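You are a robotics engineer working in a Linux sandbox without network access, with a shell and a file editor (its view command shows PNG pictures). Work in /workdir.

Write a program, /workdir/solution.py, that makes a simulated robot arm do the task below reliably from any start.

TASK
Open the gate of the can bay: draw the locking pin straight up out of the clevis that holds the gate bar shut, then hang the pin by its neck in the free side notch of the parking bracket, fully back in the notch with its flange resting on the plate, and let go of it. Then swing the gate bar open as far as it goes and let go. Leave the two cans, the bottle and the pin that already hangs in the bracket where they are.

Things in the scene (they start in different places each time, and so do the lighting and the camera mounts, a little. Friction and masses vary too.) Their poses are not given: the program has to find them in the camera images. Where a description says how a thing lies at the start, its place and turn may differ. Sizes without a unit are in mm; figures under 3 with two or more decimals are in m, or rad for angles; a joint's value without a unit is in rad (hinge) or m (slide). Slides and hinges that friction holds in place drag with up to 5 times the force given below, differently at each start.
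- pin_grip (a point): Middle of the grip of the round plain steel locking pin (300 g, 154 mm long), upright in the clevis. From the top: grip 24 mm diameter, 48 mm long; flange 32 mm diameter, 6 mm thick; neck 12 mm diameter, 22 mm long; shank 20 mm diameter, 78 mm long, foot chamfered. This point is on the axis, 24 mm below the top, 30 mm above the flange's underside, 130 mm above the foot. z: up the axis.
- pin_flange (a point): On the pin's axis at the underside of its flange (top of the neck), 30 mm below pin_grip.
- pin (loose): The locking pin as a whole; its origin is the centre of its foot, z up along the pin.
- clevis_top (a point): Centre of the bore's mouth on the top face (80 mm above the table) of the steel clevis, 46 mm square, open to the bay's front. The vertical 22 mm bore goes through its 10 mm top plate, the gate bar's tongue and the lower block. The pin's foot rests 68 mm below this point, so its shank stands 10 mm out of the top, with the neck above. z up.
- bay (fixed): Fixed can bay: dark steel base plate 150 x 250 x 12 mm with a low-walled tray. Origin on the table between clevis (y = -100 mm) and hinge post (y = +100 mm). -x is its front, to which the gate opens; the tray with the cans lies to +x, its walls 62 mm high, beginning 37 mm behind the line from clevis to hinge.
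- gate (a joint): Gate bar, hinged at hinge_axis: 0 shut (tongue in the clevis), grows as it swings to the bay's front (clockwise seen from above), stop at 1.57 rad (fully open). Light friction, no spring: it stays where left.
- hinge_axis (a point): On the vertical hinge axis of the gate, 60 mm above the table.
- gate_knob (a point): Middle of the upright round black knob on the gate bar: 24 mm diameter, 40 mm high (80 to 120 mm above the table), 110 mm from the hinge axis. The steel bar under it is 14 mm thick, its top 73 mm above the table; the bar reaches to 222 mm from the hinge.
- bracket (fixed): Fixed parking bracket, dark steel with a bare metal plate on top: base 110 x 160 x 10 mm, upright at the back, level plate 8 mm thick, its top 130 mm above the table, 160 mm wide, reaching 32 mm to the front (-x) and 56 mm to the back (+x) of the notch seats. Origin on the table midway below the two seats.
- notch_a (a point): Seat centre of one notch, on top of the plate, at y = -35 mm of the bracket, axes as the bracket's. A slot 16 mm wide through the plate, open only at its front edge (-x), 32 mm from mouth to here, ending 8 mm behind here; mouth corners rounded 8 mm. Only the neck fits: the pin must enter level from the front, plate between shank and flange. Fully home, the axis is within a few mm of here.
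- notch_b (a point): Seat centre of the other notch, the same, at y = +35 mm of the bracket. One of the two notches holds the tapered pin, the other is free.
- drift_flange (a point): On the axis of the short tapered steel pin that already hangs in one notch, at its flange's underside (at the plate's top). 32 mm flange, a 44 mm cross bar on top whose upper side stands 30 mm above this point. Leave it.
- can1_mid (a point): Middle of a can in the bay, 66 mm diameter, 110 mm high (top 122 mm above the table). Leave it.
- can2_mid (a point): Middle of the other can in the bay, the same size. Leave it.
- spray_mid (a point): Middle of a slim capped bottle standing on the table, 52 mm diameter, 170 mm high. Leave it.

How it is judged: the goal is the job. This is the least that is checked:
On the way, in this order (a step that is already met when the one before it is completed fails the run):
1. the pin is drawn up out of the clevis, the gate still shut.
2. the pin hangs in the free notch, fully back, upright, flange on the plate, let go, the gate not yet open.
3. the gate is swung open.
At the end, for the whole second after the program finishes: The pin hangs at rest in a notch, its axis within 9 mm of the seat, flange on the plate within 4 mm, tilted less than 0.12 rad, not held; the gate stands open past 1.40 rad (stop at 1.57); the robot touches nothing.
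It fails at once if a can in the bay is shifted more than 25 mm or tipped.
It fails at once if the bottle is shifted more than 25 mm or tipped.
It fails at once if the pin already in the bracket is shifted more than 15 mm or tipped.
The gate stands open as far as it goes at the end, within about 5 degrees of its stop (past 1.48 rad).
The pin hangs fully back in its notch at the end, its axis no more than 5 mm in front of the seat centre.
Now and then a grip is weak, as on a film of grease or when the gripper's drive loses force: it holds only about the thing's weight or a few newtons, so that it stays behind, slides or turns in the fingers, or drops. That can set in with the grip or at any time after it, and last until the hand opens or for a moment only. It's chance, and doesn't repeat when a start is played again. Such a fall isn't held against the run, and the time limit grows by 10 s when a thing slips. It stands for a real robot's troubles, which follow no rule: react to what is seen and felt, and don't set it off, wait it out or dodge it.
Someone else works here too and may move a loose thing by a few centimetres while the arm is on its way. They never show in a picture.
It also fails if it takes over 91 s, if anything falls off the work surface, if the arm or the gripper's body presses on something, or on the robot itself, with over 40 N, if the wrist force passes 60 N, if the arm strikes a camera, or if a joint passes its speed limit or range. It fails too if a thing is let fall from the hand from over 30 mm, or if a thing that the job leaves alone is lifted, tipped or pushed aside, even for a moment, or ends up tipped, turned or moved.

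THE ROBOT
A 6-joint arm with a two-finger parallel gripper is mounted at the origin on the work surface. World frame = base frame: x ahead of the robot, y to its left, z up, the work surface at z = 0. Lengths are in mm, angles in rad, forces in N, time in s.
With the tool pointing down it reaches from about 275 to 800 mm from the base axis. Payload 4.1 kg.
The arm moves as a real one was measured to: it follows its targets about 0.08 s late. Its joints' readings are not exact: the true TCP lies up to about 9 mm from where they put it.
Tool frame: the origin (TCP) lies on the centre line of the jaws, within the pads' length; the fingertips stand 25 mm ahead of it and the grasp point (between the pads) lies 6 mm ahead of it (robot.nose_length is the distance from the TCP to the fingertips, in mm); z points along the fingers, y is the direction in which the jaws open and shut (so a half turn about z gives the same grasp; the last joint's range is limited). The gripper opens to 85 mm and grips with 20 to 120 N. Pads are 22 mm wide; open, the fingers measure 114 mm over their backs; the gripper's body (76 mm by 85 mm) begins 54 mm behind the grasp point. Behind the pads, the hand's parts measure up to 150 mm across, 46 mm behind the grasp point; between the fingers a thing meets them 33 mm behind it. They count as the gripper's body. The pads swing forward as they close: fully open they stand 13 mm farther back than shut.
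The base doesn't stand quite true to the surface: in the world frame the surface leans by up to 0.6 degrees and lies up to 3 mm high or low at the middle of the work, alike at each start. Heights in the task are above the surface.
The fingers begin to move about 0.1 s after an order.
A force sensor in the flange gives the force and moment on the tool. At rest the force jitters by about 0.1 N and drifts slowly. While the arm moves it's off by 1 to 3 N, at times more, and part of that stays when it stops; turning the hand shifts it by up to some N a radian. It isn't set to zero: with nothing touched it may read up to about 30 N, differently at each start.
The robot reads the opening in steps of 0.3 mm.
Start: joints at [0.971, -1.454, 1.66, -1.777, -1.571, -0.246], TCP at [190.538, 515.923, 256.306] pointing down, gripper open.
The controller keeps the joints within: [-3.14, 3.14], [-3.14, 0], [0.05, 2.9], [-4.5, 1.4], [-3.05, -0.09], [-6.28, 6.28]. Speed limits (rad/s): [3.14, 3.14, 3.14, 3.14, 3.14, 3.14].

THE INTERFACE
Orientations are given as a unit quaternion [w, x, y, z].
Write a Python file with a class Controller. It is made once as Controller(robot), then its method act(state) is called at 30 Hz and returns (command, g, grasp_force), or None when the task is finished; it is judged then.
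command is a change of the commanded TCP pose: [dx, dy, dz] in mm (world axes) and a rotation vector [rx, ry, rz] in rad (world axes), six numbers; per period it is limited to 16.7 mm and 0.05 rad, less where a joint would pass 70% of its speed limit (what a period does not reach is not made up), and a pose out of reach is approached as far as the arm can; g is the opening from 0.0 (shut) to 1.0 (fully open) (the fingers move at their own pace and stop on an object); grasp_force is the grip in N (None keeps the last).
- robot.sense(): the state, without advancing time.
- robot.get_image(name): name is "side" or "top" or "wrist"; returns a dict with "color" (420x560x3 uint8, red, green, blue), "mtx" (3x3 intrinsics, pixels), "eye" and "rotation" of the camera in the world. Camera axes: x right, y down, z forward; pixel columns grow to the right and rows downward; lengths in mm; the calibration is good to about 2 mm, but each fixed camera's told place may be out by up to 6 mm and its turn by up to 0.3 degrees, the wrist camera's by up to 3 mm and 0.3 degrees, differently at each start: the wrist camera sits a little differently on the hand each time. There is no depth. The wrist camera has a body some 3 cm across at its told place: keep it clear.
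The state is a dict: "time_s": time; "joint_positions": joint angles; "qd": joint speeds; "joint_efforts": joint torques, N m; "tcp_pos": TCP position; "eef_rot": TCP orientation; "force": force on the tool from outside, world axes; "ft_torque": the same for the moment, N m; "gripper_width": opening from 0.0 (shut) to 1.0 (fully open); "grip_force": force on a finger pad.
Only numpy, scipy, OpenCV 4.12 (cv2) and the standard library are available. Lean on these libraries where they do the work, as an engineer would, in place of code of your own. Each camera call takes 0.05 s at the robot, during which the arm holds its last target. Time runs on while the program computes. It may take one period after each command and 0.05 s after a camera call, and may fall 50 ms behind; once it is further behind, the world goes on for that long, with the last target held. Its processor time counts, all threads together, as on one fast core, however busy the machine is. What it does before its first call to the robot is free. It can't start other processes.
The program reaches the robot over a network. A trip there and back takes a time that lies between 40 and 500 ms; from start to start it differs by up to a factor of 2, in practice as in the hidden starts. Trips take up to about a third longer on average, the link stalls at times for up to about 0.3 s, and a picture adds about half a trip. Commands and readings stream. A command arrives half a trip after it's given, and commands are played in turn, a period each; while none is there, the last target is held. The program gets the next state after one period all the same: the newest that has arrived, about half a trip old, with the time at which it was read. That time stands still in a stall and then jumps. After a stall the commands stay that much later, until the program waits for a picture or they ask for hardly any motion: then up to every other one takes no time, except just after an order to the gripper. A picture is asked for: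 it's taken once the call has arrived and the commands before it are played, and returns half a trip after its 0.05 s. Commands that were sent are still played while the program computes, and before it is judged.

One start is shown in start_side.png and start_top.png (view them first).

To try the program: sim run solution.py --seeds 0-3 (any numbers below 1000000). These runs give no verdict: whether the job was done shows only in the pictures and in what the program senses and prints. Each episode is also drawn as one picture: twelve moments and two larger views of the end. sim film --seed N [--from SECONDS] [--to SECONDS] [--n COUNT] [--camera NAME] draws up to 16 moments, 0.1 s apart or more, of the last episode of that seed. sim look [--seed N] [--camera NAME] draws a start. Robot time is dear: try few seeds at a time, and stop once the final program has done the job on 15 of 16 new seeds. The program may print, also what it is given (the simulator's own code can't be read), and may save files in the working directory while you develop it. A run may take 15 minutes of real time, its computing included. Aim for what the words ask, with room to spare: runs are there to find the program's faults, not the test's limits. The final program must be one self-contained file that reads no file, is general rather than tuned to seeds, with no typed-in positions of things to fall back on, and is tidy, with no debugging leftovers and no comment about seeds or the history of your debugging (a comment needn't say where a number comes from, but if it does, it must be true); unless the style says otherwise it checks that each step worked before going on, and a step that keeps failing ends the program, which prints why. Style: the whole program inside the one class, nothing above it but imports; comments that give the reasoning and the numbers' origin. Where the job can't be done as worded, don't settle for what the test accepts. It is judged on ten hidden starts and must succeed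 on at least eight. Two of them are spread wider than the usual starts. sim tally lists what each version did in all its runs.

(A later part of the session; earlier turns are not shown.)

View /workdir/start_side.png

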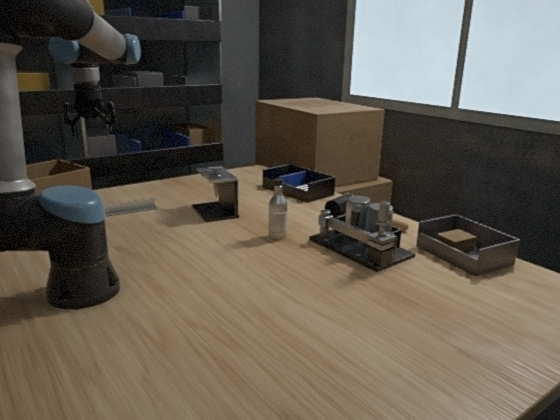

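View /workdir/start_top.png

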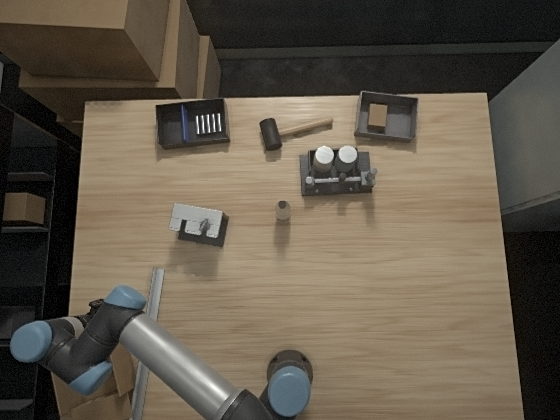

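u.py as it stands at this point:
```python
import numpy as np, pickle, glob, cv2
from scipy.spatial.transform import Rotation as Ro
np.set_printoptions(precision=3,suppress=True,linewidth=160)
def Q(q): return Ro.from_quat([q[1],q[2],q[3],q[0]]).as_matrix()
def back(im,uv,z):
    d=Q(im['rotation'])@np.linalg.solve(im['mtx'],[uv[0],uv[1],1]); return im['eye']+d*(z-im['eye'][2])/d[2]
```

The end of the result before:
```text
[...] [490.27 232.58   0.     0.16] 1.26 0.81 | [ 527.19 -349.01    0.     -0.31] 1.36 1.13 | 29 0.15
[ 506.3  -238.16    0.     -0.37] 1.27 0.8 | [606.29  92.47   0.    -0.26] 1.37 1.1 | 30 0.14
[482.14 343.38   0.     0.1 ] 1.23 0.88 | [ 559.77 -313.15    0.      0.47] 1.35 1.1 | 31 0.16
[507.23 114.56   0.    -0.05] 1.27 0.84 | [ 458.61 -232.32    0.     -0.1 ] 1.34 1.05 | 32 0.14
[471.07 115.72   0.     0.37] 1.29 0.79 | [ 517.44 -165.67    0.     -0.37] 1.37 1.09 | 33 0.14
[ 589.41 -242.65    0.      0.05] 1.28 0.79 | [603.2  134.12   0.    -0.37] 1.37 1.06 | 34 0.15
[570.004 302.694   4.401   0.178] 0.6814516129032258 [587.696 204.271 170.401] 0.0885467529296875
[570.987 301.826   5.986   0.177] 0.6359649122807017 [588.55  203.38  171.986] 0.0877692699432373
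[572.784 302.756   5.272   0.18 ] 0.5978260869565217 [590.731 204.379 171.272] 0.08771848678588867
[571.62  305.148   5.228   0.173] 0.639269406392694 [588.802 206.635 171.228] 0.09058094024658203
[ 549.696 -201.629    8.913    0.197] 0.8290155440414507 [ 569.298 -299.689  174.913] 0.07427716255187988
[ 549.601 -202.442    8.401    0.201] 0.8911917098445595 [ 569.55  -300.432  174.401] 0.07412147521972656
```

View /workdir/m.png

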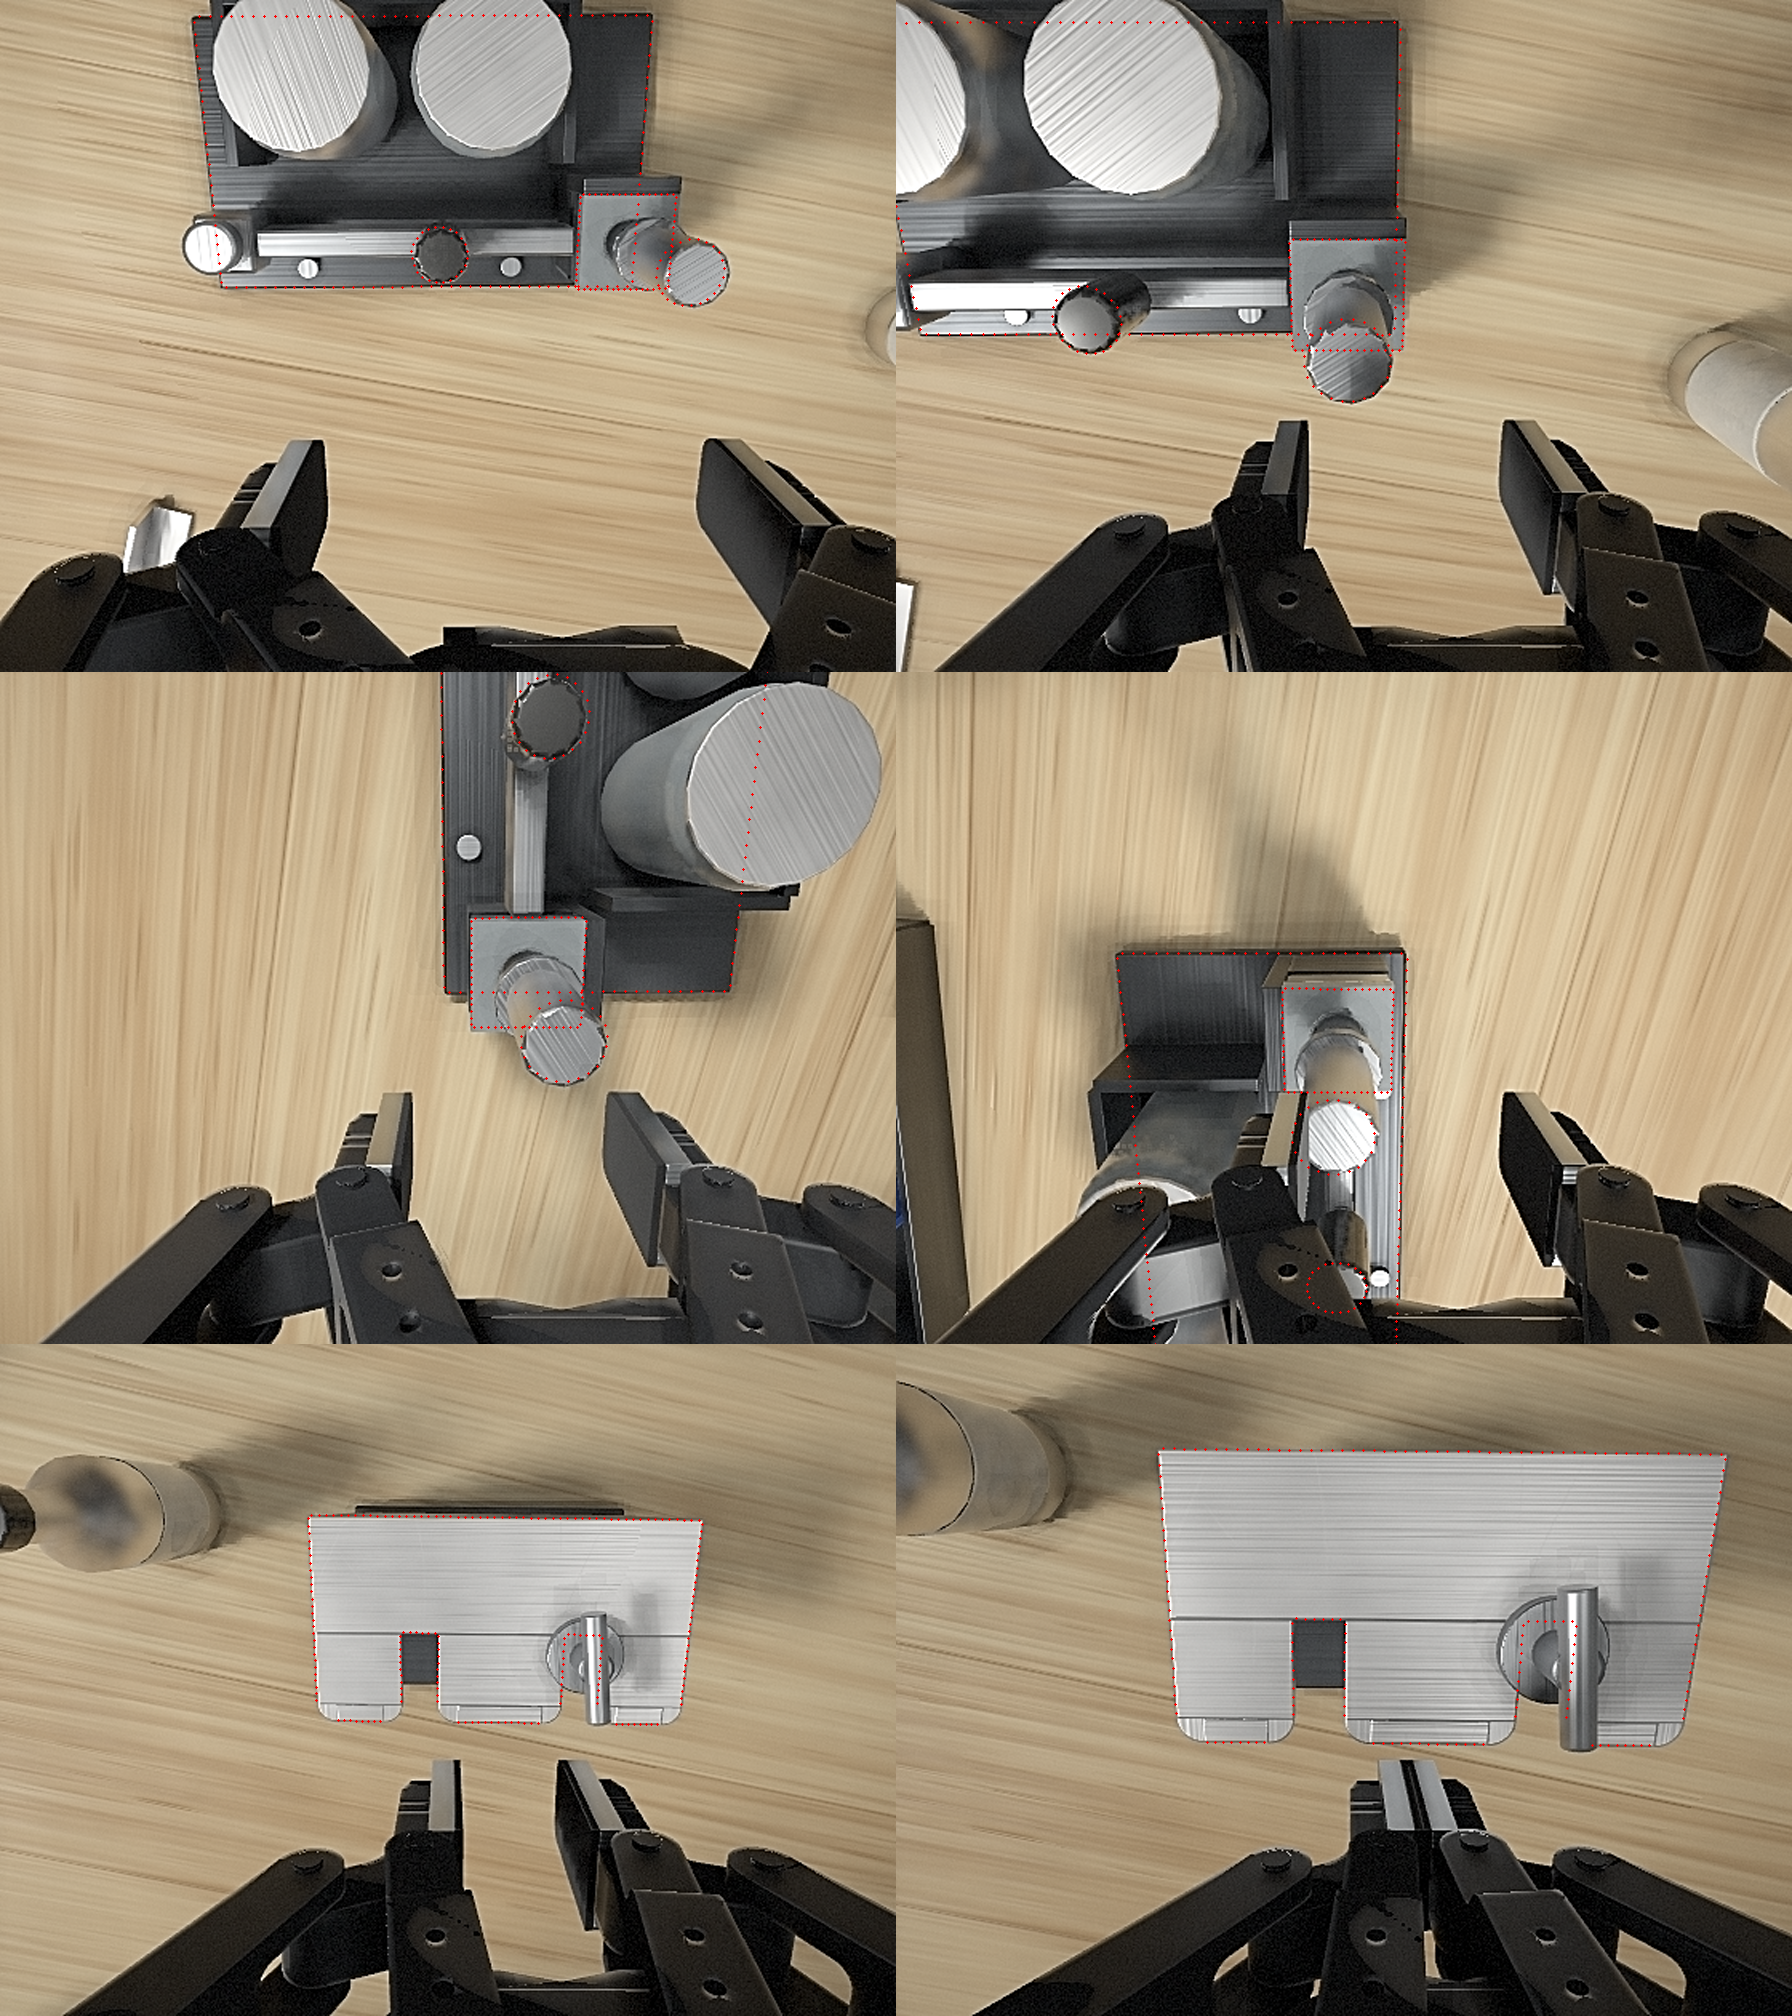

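```bash
cd /workdir; cat > mot.py <<'E'

    DT = 1 / 30

    def __init__(self, robot):
        self.robot = robot
        self.job = None
        self.opening, self.squeeze = 0.55, 40.0

    def act(self, state):
        self.state = state
        if self.job is None:
            self.pos = np.array(state["tcp_pos"], float)
            self.rot = Rotation.from_quat(state["eef_rot"], scalar_first=True)
            self.bias = self.raw_force()
            self.job = self.run()
        return next(self.job, None)

    def note(self, *a): pass

    def raw_force(self):
        return Rotation.from_quat(self.state["eef_rot"], scalar_first=True).inv().apply(self.state["force"])

    def force(self):
        return self.rot.apply(self.raw_force() - self.bias)

    def width(self):
        return 85 * self.state["gripper_width"]

    def step(self, shift=(0, 0, 0), turn=(0, 0, 0)):
        self.pos = self.pos + shift
        self.rot = Rotation.from_rotvec(turn) * self.rot
        yield np.r_[shift, turn].astype(float), self.opening, self.squeeze

    def wait(self, seconds):
        for _ in range(round(seconds / self.DT)):
            yield from self.step()

    def settle(self):
        for _ in range(30):
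            yield from self.step()
            if np.linalg.norm(self.state["tcp_pos"] - self.pos) < 0.1 and max(abs(self.state["qd"])) < 0.01:
                break

    def tare(self):
        readings = []
        for _ in range(5):
            yield from self.step()
            readings.append(self.raw_force())
        self.bias = np.mean(readings, 0)

    @staticmethod
    def down(yaw):
        return Rotation.from_euler("xz", [np.pi, yaw])

    def move(self, target, rot=None, speed=300, until=None, give=None):
        shift = target - self.pos
        turn = np.zeros(3) if rot is None else (rot * self.rot.inv()).as_rotvec()
        length = np.linalg.norm(shift)
        seconds = max(np.pi / 2 * length / speed, np.pi / 2 * np.linalg.norm(turn) / 1.0, np.sqrt(5 * length / 1200), 0.2)
        for share in np.diff(-np.cos(np.linspace(0, np.pi, int(seconds / self.DT) + 2))) / 2:
            if until and until():
                return False
            yield from self.step(share * shift + (give() if give else 0), share * turn)
        return True

    def comply(self, axes, band=1.5, gain=0.25):
        f = np.array(axes) @ self.force()
        return np.clip(gain * (f - np.clip(f, -band, band)), -6, 6) @ np.array(axes) * self.DT

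    def look(self, camera="wrist"):
        yield from self.settle()
        return self.prepare(self.robot.get_image(camera))

    def run(self):
        top = yield from self.look("top")
        bay = self.find_fixture(top, "bay")[1]; br = self.find_fixture(top, "bracket")[1]
        self.note('coarse', bay, br)
        yield from self.move(self.place(br, (-30, 0, 245)), self.down(br[3]))
        v = yield from self.look()
        br, q = self.locate(v, self.bracket_edges(), br, 24)
        cs = []
        for y in (-35, 35):
            lv = lambda ys: np.median(self.sample(v["light"], self.project(v, self.place(br, [(x, y + d, 130) for x in range(-8, 6, 2) for d in ys]))))
            cs.append(lv((-13, -11, 11, 13)) - lv((-5, -3, 0, 3, 5)))
        ny = (-35, 35)[np.argmax(cs)]
        self.note('bracket', br, q, np.array(cs))
        yield from self.move(self.place(bay, (-20, -50, 260)), self.down(bay[3]))
        v = yield from self.look()
        bay, q = self.locate(v, self.bay_edges(), bay, 24); self.note('bay', bay, q)
        yield from self.move(self.place(bay, (0, -100, 205)), self.down(bay[3]))
        v = yield from self.look()
        bay, q = self.locate(v, self.bay_edges(), bay, 4); self.note('bay', bay, q)
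        yield from self.move(self.place(bay, (0, -100, 149)), speed=100)
        v = yield from self.look()
        yield from self.tare()
        self.opening, self.squeeze = 0, 25
        xy = np.eye(3)[:2]
        self.note('close')
        for i in range(45):
            if i == 30: self.squeeze = 80
            yield from self.step(self.comply(xy))
        self.note('closed', self.force(), self.width(), self.state['grip_force'], self.pos - self.place(bay, (0, -100, 149)))
        v = yield from self.look()
        yield from self.move(self.pos + [0, 0, 85], speed=50, give=lambda: self.comply(xy))
        v = yield from self.look()
        self.note('out', self.force(), self.width())
        yield from self.move(np.r_[self.pos[:2], 335])
        yield from self.move(self.place(br, (-56, ny, 335)), self.down(br[3]))
        yield from self.move(self.place(br, (-56, ny, 174)))
        v = yield from self.look()
        br, q = self.locate(v, self.bracket_edges(), br, 4); self.note('bracket', br, q, self.force())
        yield from self.move(self.place(br, (-50, ny, 173)))
        yield from self.settle()
        yield from self.tare()
        ax = self.down(br[3]).as_matrix().T
        yield from self.move(self.place(br, (-8, ny, 173)), speed=35, give=lambda: self.comply(ax[1:2]), until=lambda: np.linalg.norm(self.force()) > 12)
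        self.note('in', self.force())
        for i in range(80):
            if self.force() @ ax[0] < -3: break
            yield from self.step(ax[0] * 0.2 + self.comply(ax[1:2]))
        self.note('back', self.force(), ax @ (self.state['tcp_pos'] - self.place(br, (0, ny, 167))))
        yield from self.move(self.state['tcp_pos'] - 1.0 * ax[0])
        yield from self.settle()
        for i in range(80):
            if self.force()[2] > 3: break
            yield from self.step(ax[2] * 0.2)
        self.note('down', self.force(), ax @ (self.state['tcp_pos'] - self.place(br, (0, ny, 167))))
        yield from self.move(self.state['tcp_pos'])
        v = yield from self.look()
        self.opening = 0.5
        yield from self.wait(0.6)
        yield from self.move(self.pos + [0, 0, 65])
        v = yield from self.look()
        yield from self.move(self.place(bay, (0, -10, 230)), self.down(bay[3]))
        yield from self.move(self.place(bay, (0, -10, 170)))
        v = yield from self.look()
        bay, q = self.locate(v, self.bay_edges(), bay, 4); self.note('bay', bay, q)
        yield from self.move(self.place(bay, (0, -10, 116)), speed=100)
        yield from self.settle(); yield from self.tare()
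        self.opening, self.squeeze = 0, 30
        for i in range(30):
            yield from self.step(self.comply(xy))
        self.note('knob', self.force(), self.width())
        hinge = self.place(bay, (0, 100, 0)); a = 0
        while a < 1.65:
            ax = self.rot.as_matrix().T
            if self.force() @ ax[0] > 12: break
            da = self.DT * np.clip(min(0.1 + 3 * a, 2 * (1.52 - a)), 0.06, 0.5); a += da
            arm = self.pos - hinge
            yield from self.step(Rotation.from_rotvec([0, 0, -da]).apply(arm) - arm + self.comply(ax[1:2], 3), [0, 0, -da])
        self.note('stop', a, self.force())
        yield from self.move(self.state['tcp_pos'])
        self.opening = 0.5
        yield from self.wait(0.6)
        yield from self.move(self.pos + [0, 0, 110])
        v = yield from self.look()
E
cat > dev.py <<'E'


import pickle, time, traceback
np.set_printoptions(precision=2, suppress=True, linewidth=200, legacy='1.25')
Base = Controller
class Controller(Base):
    def __init__(s, robot):
        s.L = []; s.V = []; s.N = []
        class P:
            nose_length = robot.nose_length
            def sense(_): return robot.sense()
            def get_image(_, n):
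                im = robot.get_image(n); s.V.append(dict(im, name=n, st=s.state)); return im
        Base.__init__(s, P())
    def note(s, *a):
        s.N.append((s.state['time_s'], a)); print('%.1f' % s.state['time_s'], *[round(x, 2) if isinstance(x, float) else x for x in a])
    def act(s, st):
        try: out = Base.act(s, st)
        except Exception: print(traceback.format_exc()); out = None
        s.L.append((st, s.pos.copy(), s.force()))
        if out is None:
            n = 'd/run_%d.pkl' % (time.time() * 1000 % 1e9); print('saved', n)
            pickle.dump((s.V, s.L, s.N), open(n, 'wb'))
        return out
E
cat > go.sh <<'E'
#!/bin/bash
sim run ${2:-try.py} --seeds $1 > out.txt; cat out.txt >> all.txt
awk '/^seed [0-9]+:/{s=$2+0} /saved d/{system("mv " $2 " d/s" s ".pkl")}' out.txt; grep -v 'saved d\|printed:' out.txt | sed 's/(forces smoothed.*limit)//'
E
chmod +x go.sh; cat vis.py mot.py dev.py > try.py; ./go.sh 0-1; python3 -c "import matplotlib"
```

```text
seed 0: ran (46.45 s, 0.31 s of it while the program computed)
  peaks : {'wrist_N': 41.07, 'joint_speed': 0.25}
    0.0 coarse [571.37 303.06   0.     0.16] [ 551.06 -204.43    0.      0.21]
    4.7 bracket [ 549.65 -202.19    8.46    0.2 ] 0.89 [-0.07  0.78]
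    7.4 bay [570.13 302.66   4.86   0.18] 0.65
    8.5 bay [570.6  301.96   4.72   0.18] 0.66
    10.0 close
    11.4 closed [-0.12  0.36  2.31] 22.17 78.23 [-0. -0. -0.]
    16.3 out [-0.22  0.31 -4.17] 22.17
    21.0 bracket [ 549.97 -202.75    8.24    0.2 ] 0.83 [ 0.54 -0.02 -3.63]
    24.5 in [-0.71 -0.37 -0.07]
    26.4 back [-3.74 -1.44  0.61] [ 1.26 -0.11 -5.62]
    29.3 down [-0.97  0.12  4.85] [ 0.17 -0.2   2.65]
    35.1 bay [570.66 301.99   6.82   0.17] 0.6
    37.4 knob [-1.82  2.37  2.38] 22.99
    43.1 stop 1.6 [ -7.93 -14.91  13.71]
seed 1: ran (43.23 s, 0.3 s of it while the program computed)
  peaks : {'wrist_N': 15.07, 'joint_speed': 0.23}
    0.0 coarse [ 560.11 -227.46    0.     -0.1 ] [596.46 343.44   0.    -0.1 ]
    2.8 bracket [601.32 342.03   6.97  -0.09] 0.92 [ 0.47 -0.04]
    6.4 bay [ 564.94 -232.52    4.59   -0.1 ] 0.65
    7.6 bay [ 565.14 -232.04    5.74   -0.11] 0.7
    9.1 close
    10.6 closed [ 0.28 -1.12  2.13] 22.17 78.11 [-0.   -0.02 -0.  ]
    15.5 out [ 0.08 -0.09 -4.05] 22.17
    21.6 bracket [601.88 341.85   7.57  -0.09] 0.8 [-0.22 -0.03 -3.26]
    25.0 in [ 0.36 -0.28 -0.12]
    26.8 back [-4.33 -0.48  1.06] [ 1.47  0.02 -5.47]
    29.5 down [-0.67 -0.08  4.01] [0.36 0.06 2.53]
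    35.3 bay [ 565.39 -232.51    7.46   -0.11] 0.66
    37.7 knob [-1.51 -2.34  2.59] 22.99
    39.6 stop 0.82 [  4.07 -12.25  -3.89]
seed 0 drawn, picture: /workdir/pics/film_5_0.png
seed 1 drawn, picture: /workdir/pics/film_5_1.png
2 run
Traceback (most recent call last):
  File "<string>", line 1, in <module>
    import matplotlib
ModuleNotFoundError: No module named 'matplotlib'
```

View /workdir/pics/film_5_0.png

```bash
cd /workdir; cat > tr.py <<'E'
from u import *; import sys
np.set_printoptions(precision=2)
V,L,N=pickle.load(open(f'd/s{sys.argv[1]}.pkl','rb'));a,b,k=float(sys.argv[2]),float(sys.argv[3]),int(sys.argv[4])
L=[l for l in L if a<=l[0]['time_s']<=b];T0=Q(L[0][0]['eef_rot']).T@L[0][0]['ft_torque']
for st,p,f in L[::k]:
    R=Q(st['eef_rot']);print('%.2f'%st['time_s'],st['tcp_pos'].round(1),(p-st['tcp_pos']).round(1),'yaw %.2f'%np.arctan2(R[1,0],R[0,0]),'F',(R.T@f).round(1),'T',R.T@st['ft_torque']-T0,'w %.1f g %.0f'%(85*st['gripper_width'],st['grip_force']))
E
cat > sh.py <<'E'
from u import *; import sys
I=[]
for a in sys.argv[2:]:
    s,ks=a.split(':');V=pickle.load(open(f'd/s{s}.pkl','rb'))[0]
    for k in (range(len(V)) if ks=='' else map(int,ks.split(','))):
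        f=float(sys.argv[1]);i=cv2.resize(V[k]['color'][...,::-1],None,fx=f,fy=f,interpolation=cv2.INTER_CUBIC);cv2.putText(i,f"{s}:{k} t={V[k]['st']['time_s']:.1f}",(5,18),0,.6,(0,0,255),2);I.append(i)
n=max(1,int(1800//I[0].shape[1]));I+=[0*I[0]]*(-len(I)%n)
cv2.imwrite('m.png',np.vstack([np.hstack(I[k:k+n]) for k in range(0,len(I),n)]))
E
python3 tr.py 0 36.3 45 5; echo; python3 tr.py 1 37.5 41 3; echo; python3 tr.py 0 9.9 17 6; python3 sh.py 1.06 0:4,6,7,8,9,10,11 1:7,11
```

View /workdir/m.png

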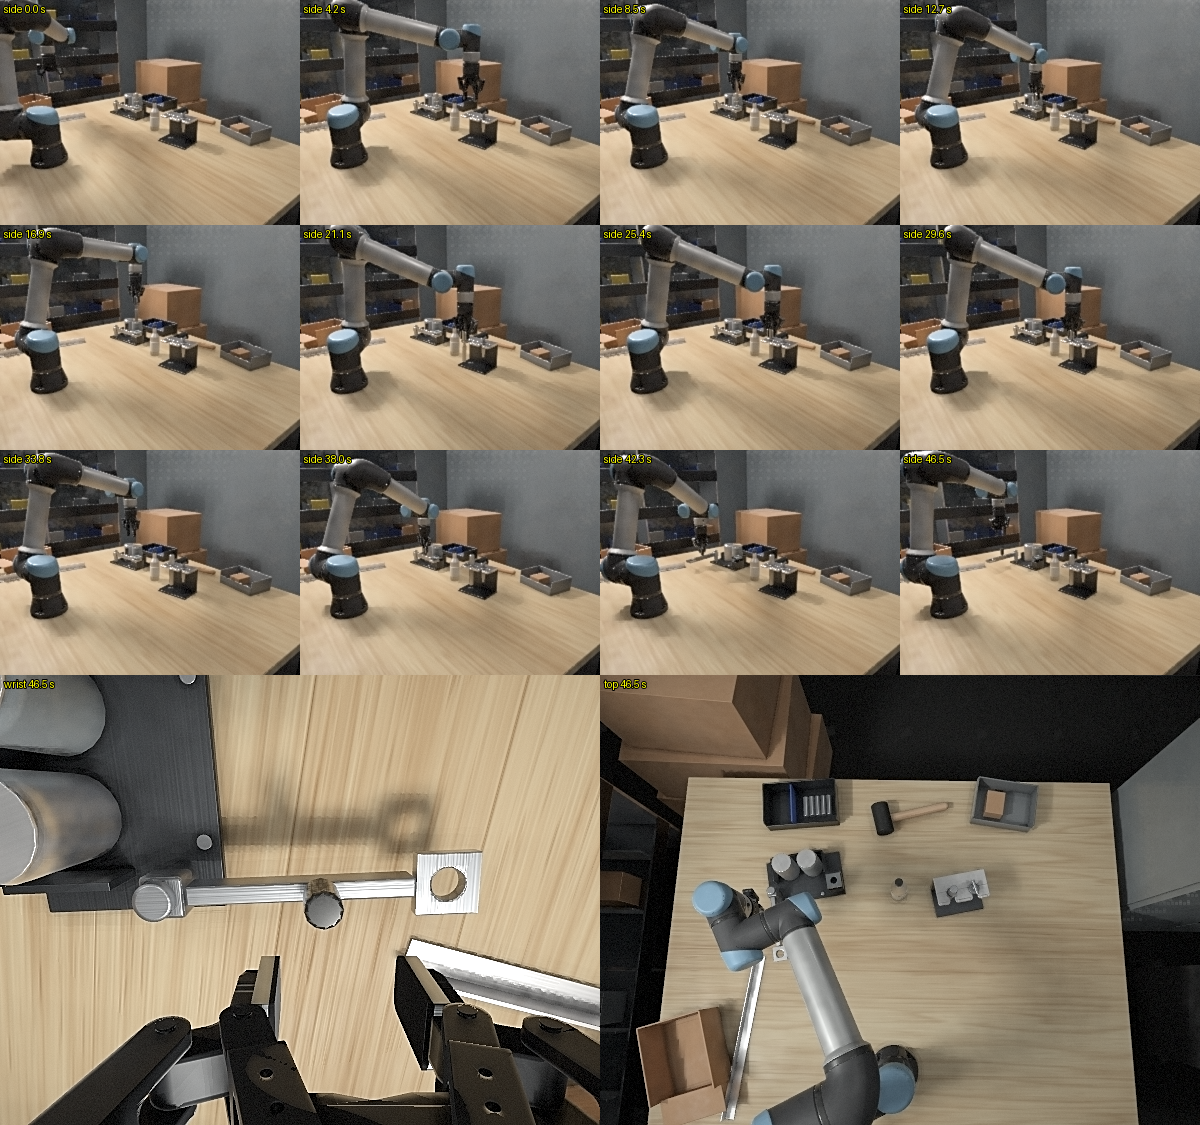

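```text
36.33 [572.4 292.1 122.8] [ 0. -0.  0.] yaw 0.18 F [ 0.1 -0.2 -4. ] T [0. 0. 0.] w 42.4 g 0
36.50 [572.4 292.2 122.8] [ 0. -0.  0.] yaw 0.18 F [ 0.1 -0.1 -0.2] T [ 0.   -0.01 -0.  ] w 42.4 g 0
36.67 [572.3 292.8 123. ] [ 0.1 -0.6 -0.1] yaw 0.18 F [-1.2 -5.9 -2.3] T [ 0.86 -0.16 -0.  ] w 23.0 g 33
36.83 [572.2 292.9 123. ] [ 0.1 -0.5 -0.2] yaw 0.18 F [-0.  -5.4 -1.7] T [ 1.41 -0.04  0.01] w 23.0 g 33
36.99 [572.2 292.9 123. ] [ 0.1 -0.4 -0.2] yaw 0.18 F [-0.8 -4.1 -2.1] T [ 1.11 -0.21  0.  ] w 23.0 g 33
37.17 [572.2 292.9 123. ] [ 0.1 -0.4 -0.2] yaw 0.18 F [-1.5 -3.2 -2.5] T [ 0.91 -0.34 -0.01] w 23.0 g 33
37.33 [572.3 292.9 123. ] [ 0.1 -0.4 -0.2] yaw 0.18 F [-1.7 -2.8 -2.5] T [ 0.8  -0.36 -0.01] w 23.0 g 33
37.49 [572.1 292.9 123. ] [-2.  -0.7 -0.2] yaw 0.17 F [ 0.6 -2.3 -0.9] T [ 0.82  0.24 -0.06] w 23.0 g 33
37.67 [569.9 292.5 123. ] [-3.3 -0.8 -0.2] yaw 0.15 F [ 0.4 -2.1 -1.5] T [ 0.74  0.18 -0.08] w 23.0 g 33
37.83 [566.2 291.9 122.9] [-5.3 -0.8 -0.1] yaw 0.12 F [ 0.4 -2.6 -0.7] T [ 0.61  0.18 -0.1 ] w 23.0 g 33
38.00 [560.2 291.3 122.9] [-8.  -0.4 -0.1] yaw 0.06 F [ 0.5 -2.2 -0.4] T [ 0.41  0.14 -0.13] w 23.0 g 33
38.16 [551.9 291.  122.9] [-8.9  0.4 -0.1] yaw -0.01 F [-1.6 -0.8 -0.7] T [ 0.07  0.09 -0.15] w 23.0 g 33
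38.32 [543.2 291.3 122.9] [-9.3  1.4 -0.1] yaw -0.09 F [-1.1 -0.6 -1.3] T [-0.22  0.04 -0.17] w 23.0 g 33
38.49 [533.7 292.5 122.9] [-8.7  2.2 -0. ] yaw -0.18 F [-2.5  1.4 -1.6] T [-0.66 -0.04 -0.2 ] w 23.0 g 33
38.65 [525.3 294.3 122.8] [-8.9  3.2 -0. ] yaw -0.26 F [-3.6  2.8 -0.9] T [-1.08 -0.11 -0.24] w 23.0 g 34
38.81 [517.  296.7 122.8] [-9.1  4.1 -0. ] yaw -0.34 F [-4.3  4.5 -2.3] T [-1.57 -0.18 -0.27] w 23.0 g 34
38.99 [511.2 298.8 122.9] [-11.5   6.1  -0.1] yaw -0.39 F [-4.4  3.9 -3.1] T [-1.64 -0.04 -0.24] w 23.0 g 34
39.16 [504.7 301.6 122.8] [-12.8   7.9   0. ] yaw -0.46 F [-6.5  6.5 -3.9] T [-2.18 -0.27 -0.3 ] w 23.0 g 34
39.33 [496.5 305.9 122.8] [-12.1   8.9   0. ] yaw -0.54 F [-8.   7.3 -4.3] T [-2.58 -0.28 -0.3 ] w 23.0 g 34
39.49 [488.7 310.8 122.8] [-11.4   9.9   0. ] yaw -0.63 F [-8.5  8.7 -5.1] T [-2.72 -0.29 -0.29] w 23.0 g 34
39.67 [481.  316.7 122.8] [-10.3  10.4  -0. ] yaw -0.71 F [-8.5  7.7 -6.3] T [-2.56 -0.24 -0.26] w 23.0 g 34
39.83 [474.1 323.  122.8] [-9.4 11.2 -0. ] yaw -0.80 F [-8.5  6.7 -5.8] T [-2.36 -0.22 -0.24] w 23.0 g 34
39.99 [468.1 329.4 122.9] [-8.7 12.3 -0. ] yaw -0.88 F [-9.2  5.6 -5.8] T [-2.32 -0.2  -0.21] w 23.0 g 34
40.17 [462.  337.  122.9] [-7.4 12.6 -0.1] yaw -0.96 F [-10.2   5.6  -6.7] T [-2.25 -0.17 -0.18] w 23.0 g 34
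40.33 [457.2 344.4 122.9] [-6.1 12.5 -0.1] yaw -1.04 F [-10.4   5.6  -5.7] T [-2.24 -0.12 -0.16] w 23.0 g 34
40.50 [452.5 352.8 122.9] [-3.8  9.4 -0.1] yaw -1.13 F [-9.7  6.  -6.7] T [-2.15 -0.11 -0.11] w 23.0 g 34
40.66 [449.7 359.  122.9] [-2.4  7.1 -0.1] yaw -1.19 F [-9.7  5.6 -6.4] T [-1.92 -0.08 -0.09] w 23.0 g 34
40.83 [447.8 363.7 122.9] [-1.5  5.1 -0.1] yaw -1.23 F [-11.3   5.4  -5.6] T [-1.68 -0.06 -0.08] w 23.0 g 34
41.00 [446.5 367.2 122.9] [-0.9  3.5 -0.1] yaw -1.27 F [-11.    4.6  -5.1] T [-1.37 -0.06 -0.06] w 23.0 g 34
41.17 [445.7 369.6 123. ] [-0.6  2.5 -0.1] yaw -1.29 F [-11.1   3.3  -4.3] T [-1.14 -0.06 -0.06] w 23.0 g 34
41.33 [445.3 371.3 123. ] [-0.4  2.  -0.1] yaw -1.31 F [-11.1   2.6  -4.8] T [-1.04 -0.06 -0.05] w 23.0 g 34
41.49 [444.9 372.5 123. ] [-0.3  1.8 -0.1] yaw -1.32 F [-11.5   3.1  -4. ] T [-1.03 -0.07 -0.06] w 23.0 g 34
41.66 [444.6 373.6 123. ] [-0.3  1.8 -0.1] yaw -1.33 F [-11.7   3.4  -4.5] T [-1.09 -0.06 -0.05] w 23.0 g 34
41.83 [444.3 374.7 123. ] [-0.3  1.8 -0.2] yaw -1.34 F [-11.1   4.   -4.7] T [-1.11 -0.03 -0.04] w 23.0 g 34
42.00 [444.  375.8 123. ] [-0.3  1.8 -0.2] yaw -1.35 F [-11.1   3.2  -4.8] T [-1.07 -0.03 -0.04] w 23.0 g 34
42.16 [443.8 376.9 123. ] [-0.2  1.9 -0.2] yaw -1.36 F [-11.1   3.   -4.3] T [-1.01 -0.03 -0.03] w 23.0 g 34
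42.33 [443.5 377.9 123. ] [-0.2  1.9 -0.2] yaw -1.37 F [-10.8   3.3  -4.9] T [-1.03 -0.01 -0.03] w 23.0 g 34
42.50 [443.3 379.1 123. ] [-0.2  1.8 -0.2] yaw -1.38 F [-10.9   3.9  -4.8] T [-1.06  0.   -0.02] w 23.0 g 34
42.66 [443.1 380.1 123. ] [-0.2  1.9 -0.2] yaw -1.39 F [-11.3   3.   -4.8] T [-1.05 -0.   -0.01] w 23.0 g 34
42.83 [443.  380.7 123. ] [-0.3  2.4 -0.2] yaw -1.40 F [-3.2  5.  -7.9] T [-1.57  2.16 -0.28] w 23.0 g 34
43.00 [442.9 381.  123. ] [-0.6  3.2 -0.1] yaw -1.41 F [  7.8   8.9 -11.9] T [-2.35  4.88 -0.69] w 23.0 g 35
43.17 [442.9 381.3 123. ] [-0.4  2.  -0.1] yaw -1.42 F [ 16.7   9.7 -14.1] T [-2.68  7.17 -0.91] w 23.0 g 35
43.33 [442.8 381.6 123. ] [ 0.1 -0.4  0. ] yaw -1.43 F [ 21.2   9.4 -14.2] T [-2.53  8.39 -0.84] w 23.0 g 35
43.50 [443.  380.8 123. ] [-0.1  0.4 -0.1] yaw -1.43 F [-6.7  2.3 -3.4] T [-0.7   1.35 -0.72] w 23.0 g 34
43.67 [442.9 381.1 123. ] [-0.   0.1 -0. ] yaw -1.43 F [-14.5  -1.6  -0.4] T [ 0.07 -0.54 -0.15] w 32.6 g 0
43.83 [442.9 381.2 123. ] [ 0. -0. -0.] yaw -1.43 F [-15.   -1.7  -0.4] T [ 0.07 -0.53 -0.15] w 42.4 g 0
43.88 [442.9 381.2 123. ] [ 0.  -0.   5.4] yaw -1.43 F [-14.5  -1.6  -0.1] T [ 0.07 -0.53 -0.15] w 42.4 g 0
44.16 [442.8 381.1 123.2] [ 0.1  0.  34.7] yaw -1.43 F [-15.   -1.5   0.5] T [ 0.08 -0.54 -0.15] w 42.4 g 0
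44.33 [442.7 381.  137.5] [ 0.2  0.1 60.5] yaw -1.43 F [-14.8  -0.5   1.8] T [ 0.06 -0.53 -0.15] w 42.4 g 0
44.49 [442.9 381.2 173.2] [-0.  -0.  54.3] yaw -1.43 F [-15.1  -2.8   0.7] T [ 0.1  -0.53 -0.15] w 42.4 g 0
44.65 [443.1 381.3 209.9] [-0.2 -0.1 23.1] yaw -1.43 F [-12.8  -2.5  -1.1] T [ 0.08 -0.53 -0.15] w 42.4 g 0
44.83 [443.1 381.3 232.2] [-0.2 -0.1  0.7] yaw -1.43 F [-14.8  -1.6  -0.7] T [ 0.09 -0.52 -0.15] w 42.4 g 0
44.99 [442.9 381.2 233. ] [-0.  -0.  -0.1] yaw -1.43 F [-14.5  -2.    0.4] T [ 0.09 -0.52 -0.15] w 42.4 g 0

37.52 [ 564.2 -243.5  123.7] [ 0.1  0.4 -0.3] yaw -0.11 F [-1.2  2.7 -2.5] T [0. 0. 0.] w 23.0 g 36
37.60 [ 564.2 -243.5  123.7] [ 0.1  0.4 -0.3] yaw -0.11 F [-1.1  2.7 -2.6] T [ 0.05 -0.02  0.  ] w 23.0 g 36
37.73 [ 564.2 -243.5  123.7] [-0.7  0.5 -0.3] yaw -0.11 F [-1.7  2.5 -2.8] T [ 0.12 -0.06  0.01] w 23.0 g 36
37.81 [ 564.2 -243.5  123.7] [-2.1  0.6 -0.3] yaw -0.11 F [-0.2  2.3 -2.5] T [ 0.14  0.2  -0.01] w 23.0 g 36
37.92 [ 563.5 -243.4  123.7] [-3.4  0.8 -0.3] yaw -0.11 F [ 2.   2.9 -1.1] T [-0.03  0.85 -0.08] w 23.0 g 36
38.02 [ 562.2 -243.3  123.7] [-4.7  1.1 -0.3] yaw -0.13 F [ 2.1  3.3 -0.8] T [-0.07  0.88 -0.07] w 23.0 g 36
38.12 [ 560.  -243.   123.7] [-5.9  1.4 -0.2] yaw -0.15 F [ 1.8  3.7 -0.6] T [-0.16  0.9  -0.07] w 23.0 g 36
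38.22 [ 557.6 -242.7  123.7] [-8.   2.1 -0.2] yaw -0.17 F [3.1 4.3 1. ] T [-0.25  0.92 -0.07] w 23.0 g 36
38.33 [ 553.8 -242.   123.6] [-9.6  2.9 -0.2] yaw -0.20 F [ 2.9  5.7 -0.1] T [-0.4   0.98 -0.06] w 23.0 g 36
38.41 [ 550.1 -241.3  123.6] [-11.1   3.8  -0.2] yaw -0.24 F [3.4 4.7 0.6] T [-0.52  1.02 -0.06] w 23.0 g 36
38.52 [ 543.9 -239.7  123.6] [-10.1   4.2  -0.1] yaw -0.29 F [4.6 5.8 0.9] T [-0.64  1.08 -0.04] w 23.0 g 36
38.61 [ 539.5 -238.4  123.6] [-10.8   5.   -0.1] yaw -0.34 F [5.2 6.6 2.2] T [-0.73  1.13 -0.02] w 23.0 g 36
38.73 [ 533.4 -236.2  123.6] [-9.7  5.2 -0.1] yaw -0.40 F [4.9 7.3 1.4] T [-0.84  1.2  -0.01] w 23.0 g 36
38.82 [ 528.7 -234.2  123.5] [-9.8  5.9 -0.1] yaw -0.44 F [6.9 7.5 1.2] T [-0.87  1.25 -0.  ] w 23.0 g 36
38.90 [ 524.5 -232.2  123.5] [-10.4   6.8  -0.1] yaw -0.48 F [6.1 7.4 3.8] T [-0.87  1.3   0.01] w 23.0 g 35
38.92 [ 523.6 -231.8  123.5] [-14.2   9.5  -0.1] yaw -0.49 F [5.9 7.6 2.9] T [-0.87  1.31  0.02] w 23.0 g 35
38.92 [ 523.6 -231.8  123.5] [-18.6  12.9  -0.1] yaw -0.49 F [5.5 7.9 2.9] T [-0.87  1.31  0.02] w 23.0 g 35
39.23 [ 515.5 -227.2  123.5] [-14.7  11.9  -0.1] yaw -0.58 F [7.6 6.7 1.7] T [-0.78  1.38  0.07] w 23.0 g 35
39.31 [ 513.7 -226.1  123.5] [-17.   14.6  -0. ] yaw -0.59 F [6.5 7.2 1.9] T [-0.72  1.42  0.01] w 23.0 g 35
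39.42 [ 509.  -222.8  123.4] [-16.1  15.3   0. ] yaw -0.65 F [7.4 7.3 3.4] T [-0.71  1.49  0.07] w 23.0 g 35
39.52 [ 504.6 -219.4  123.4] [-15.3  16.1   0. ] yaw -0.70 F [9.5 7.  3.3] T [-0.6   1.59  0.1 ] w 23.0 g 35
39.62 [ 500.4 -215.7  123.4] [-13.   14.9   0.1] yaw -0.75 F [11.3  6.2  3.9] T [-0.44  1.65  0.12] w 23.0 g 35
39.71 [ 496.6 -212.2  123.4] [-4.2  5.5  0.1] yaw -0.79 F [10.3  5.   4.4] T [-0.35  1.72  0.14] w 23.0 g 35
39.83 [ 492.1 -207.5  123.3] [ 6.7 -6.4  0.1] yaw -0.85 F [11.4  4.3  4.4] T [-0.28  1.8   0.17] w 23.0 g 35
39.85 [ 491.2 -206.5  123.3] [ 9.2 -9.3  0.1] yaw -0.86 F [11.7  4.4  4.7] T [-0.26  1.83  0.18] w 23.0 g 35
40.02 [ 487.8 -202.4  123.3] [ 12.6 -13.4   0.1] yaw -0.92 F [ 4.   6.9 -1.6] T [-1.29 -0.53 -0.15] w 23.0 g 36
40.11 [ 491.5 -206.9  123.2] [ 8.8 -8.9  0.2] yaw -0.92 F [-1.4  9.9 -2.9] T [-2.23 -1.63 -0.75] w 23.0 g 36
40.21 [ 497.5 -213.5  123.2] [ 2.9 -2.2  0.2] yaw -0.92 F [-0.1  4.9 -4.3] T [-1.24 -1.32 -0.79] w 23.0 g 36
40.32 [ 499.7 -215.7  123.2] [0.7 0.  0.1] yaw -0.92 F [7.6 2.8 3. ] T [-0.69  0.48 -0.39] w 23.5 g 16
40.42 [ 500.3 -215.8  123.4] [0. 0. 0.] yaw -0.92 F [ 7.2 -3.4 -0.2] T [ 0.92  0.44 -0.07] w 37.5 g 0
40.52 [ 500.3 -215.7  123.4] [0.  0.  0.6] yaw -0.92 F [ 7.4 -3.7  0. ] T [ 0.91  0.43 -0.07] w 42.4 g 0
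40.62 [ 500.4 -215.7  123.4] [0.  0.  9.6] yaw -0.92 F [ 7.5 -3.9 -0.3] T [ 0.92  0.44 -0.06] w 42.4 g 0
40.73 [ 500.4 -215.7  123.4] [ 0.   0.  27.5] yaw -0.92 F [ 7.3 -3.2 -0.1] T [ 0.92  0.44 -0.07] w 42.4 g 0
40.82 [ 500.4 -215.7  123.4] [ 0.   0.  50.9] yaw -0.92 F [ 7.3 -3.4 -0.3] T [ 0.91  0.43 -0.07] w 42.4 g 0
40.92 [ 500.2 -215.6  125.2] [ 0.2 -0.1 73.3] yaw -0.92 F [ 7.4 -3.7  0.4] T [ 0.91  0.44 -0.07] w 42.4 g 0

9.93 [588.  203.5 153.7] [-0. -0. -0.] yaw 0.18 F [-0.9 -9.7 -0. ] T [0. 0. 0.] w 46.8 g 0
10.12 [588.  203.5 153.7] [-0.  0. -0.] yaw 0.18 F [ 0.3  0.2 -0.1] T [-0. -0.  0.] w 46.3 g 0
10.32 [588.1 203.5 153.8] [-0.  -0.  -0.1] yaw 0.18 F [-0.1  0.  -0.8] T [ 0.06 -0.03  0.  ] w 23.3 g 28
10.52 [588.1 203.5 153.8] [-0.  -0.  -0.1] yaw 0.18 F [ 0.1 -0.4 -1. ] T [ 0.06 -0.01  0.  ] w 23.3 g 28
10.72 [588.1 203.5 153.8] [-0.  -0.  -0.1] yaw 0.18 F [-0.2 -0.1 -0.9] T [ 0.06 -0.01 -0.  ] w 23.3 g 28
10.93 [588.1 203.5 153.8] [-0.  -0.  -0.1] yaw 0.18 F [ 0.  -0.4 -0.9] T [ 0.06 -0.    0.  ] w 23.3 g 28
11.12 [588.1 203.5 153.9] [-0.1 -0.  -0.2] yaw 0.18 F [ 0.2 -0.1 -2.2] T [ 0.02  0.02 -0.  ] w 22.2 g 78
11.32 [588.1 203.5 153.9] [-0.1 -0.  -0.2] yaw 0.18 F [-0.1 -0.1 -2.1] T [0.03 0.01 0.  ] w 22.2 g 78
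11.53 [588.1 203.5 154. ] [-0.1 -0.  -0.2] yaw 0.18 F [ 0.1 -0.1 -2.3] T [ 0.03  0.01 -0.  ] w 22.2 g 78
11.72 [588.1 203.5 154. ] [-0.1 -0.  -0.2] yaw 0.18 F [-0.  -0.2 -2.4] T [0.03 0.01 0.  ] w 22.2 g 78
11.92 [588.1 203.5 154. ] [-0.1 -0.  -0.2] yaw 0.18 F [ 0.2 -0.1 -2.3] T [0.03 0.02 0.01] w 22.2 g 78
12.12 [588.1 203.5 153.9] [-0.1 -0.  -0.2] yaw 0.18 F [ 0.3 -0.2 -2.1] T [ 0.03  0.02 -0.  ] w 22.2 g 78
12.32 [588.1 203.5 153.9] [-0.1 -0.  -0.2] yaw 0.18 F [ 0.2 -0.2 -2.1] T [0.02 0.02 0.  ] w 22.2 g 78
12.64 [588.1 203.5 153.9] [-0.1 -0.   0.1] yaw 0.18 F [ 0.2 -0.2 -2.5] T [ 0.03  0.02 -0.  ] w 22.2 g 78
12.84 [587.9 203.5 154.1] [0.2 0.  2.1] yaw 0.18 F [ 0.2 -0.2  3.4] T [ 0. -0.  0.] w 22.2 g 78
13.04 [587.8 203.5 156.8] [0.2 0.  3.9] yaw 0.18 F [ 0.6 -0.   3.3] T [0.   0.03 0.01] w 22.2 g 78
13.24 [587.8 203.5 161.5] [0.2 0.  5.6] yaw 0.18 F [ 0.  -0.3  4.2] T [-0. -0. -0.] w 22.2 g 78
13.44 [587.8 203.5 168.2] [0.2 0.  6.8] yaw 0.18 F [-0.4 -1.4  3.7] T [ 0.02 -0.    0.  ] w 22.2 g 78
13.65 [587.8 203.5 176.7] [0.2 0.  7.3] yaw 0.18 F [-0.3 -0.2  4.5] T [-0.01  0.    0.01] w 22.2 g 78
13.85 [587.9 203.5 186. ] [0.2 0.  7.8] yaw 0.18 F [-0.2 -0.6  3.3] T [ 0.01  0.   -0.  ] w 22.2 g 78
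14.04 [587.9 203.5 195.3] [0.2 0.  8.3] yaw 0.18 F [ 0.2 -1.1  3.8] T [0.01 0.01 0.  ] w 22.2 g 78
14.25 [587.9 203.5 205.5] [0.1 0.  7.5] yaw 0.18 F [ 0.4 -0.3  3.8] T [0.01 0.01 0.01] w 22.2 g 78
14.44 [587.9 203.5 214.5] [0.1 0.  7.1] yaw 0.18 F [ 0.4 -0.5  4.7] T [0.01 0.01 0.  ] w 22.2 g 78
14.64 [587.9 203.5 222.8] [0.1 0.  6. ] yaw 0.18 F [0.2 0.1 4.3] T [-0.    0.01  0.  ] w 22.2 g 78
14.83 [587.9 203.5 229.4] [0.1 0.  4.8] yaw 0.18 F [-0.3 -0.4  4. ] T [0.   0.01 0.01] w 22.2 g 78
15.05 [587.9 203.5 234.8] [0.1 0.  2.8] yaw 0.18 F [-0.1  0.   3.2] T [ 0.01  0.   -0.  ] w 22.2 g 78
15.24 [587.9 203.5 237.6] [0.1 0.  1.1] yaw 0.18 F [ 0.5 -0.5  3.7] T [0.01 0.01 0.  ] w 22.2 g 78
15.45 [587.9 203.5 238.4] [0.1 0.  0.4] yaw 0.18 F [ 0.3 -0.3  3.8] T [-0.  0.  0.] w 22.2 g 78
15.64 [587.9 203.5 238.3] [0.1 0.  0.4] yaw 0.18 F [ 0.  -0.   3.9] T [-0.    0.01  0.  ] w 22.2 g 78
15.85 [587.9 203.5 238.3] [0.1 0.  0.4] yaw 0.18 F [ 0.1 -0.3  3.7] T [-0.01  0.   -0.01] w 22.2 g 78
16.04 [587.9 203.5 238.3] [0.1 0.  0.4] yaw 0.18 F [0.  0.1 3.9] T [-0.01  0.01 -0.  ] w 22.2 g 78
16.24 [587.9 203.5 238.3] [0.1 0.  0.4] yaw 0.18 F [-0.1 -0.1  3.8] T [-0.  0.  0.] w 22.2 g 78
16.57 [587.8 203.5 238.6] [ 0.2  0.  20. ] yaw 0.18 F [-0.  -0.2  4.8] T [0.   0.02 0.  ] w 22.2 g 78
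16.77 [587.8 203.5 256.4] [ 0.3  0.  45.3] yaw 0.18 F [-0.5 -0.4  4.8] T [-0.    0.01  0.01] w 22.2 g 78
16.96 [588.  203.5 297.1] [ 0.  -0.  35.6] yaw 0.18 F [-0.4  0.5  3.6] T [ 0.  0. -0.] w 22.2 g 78
```

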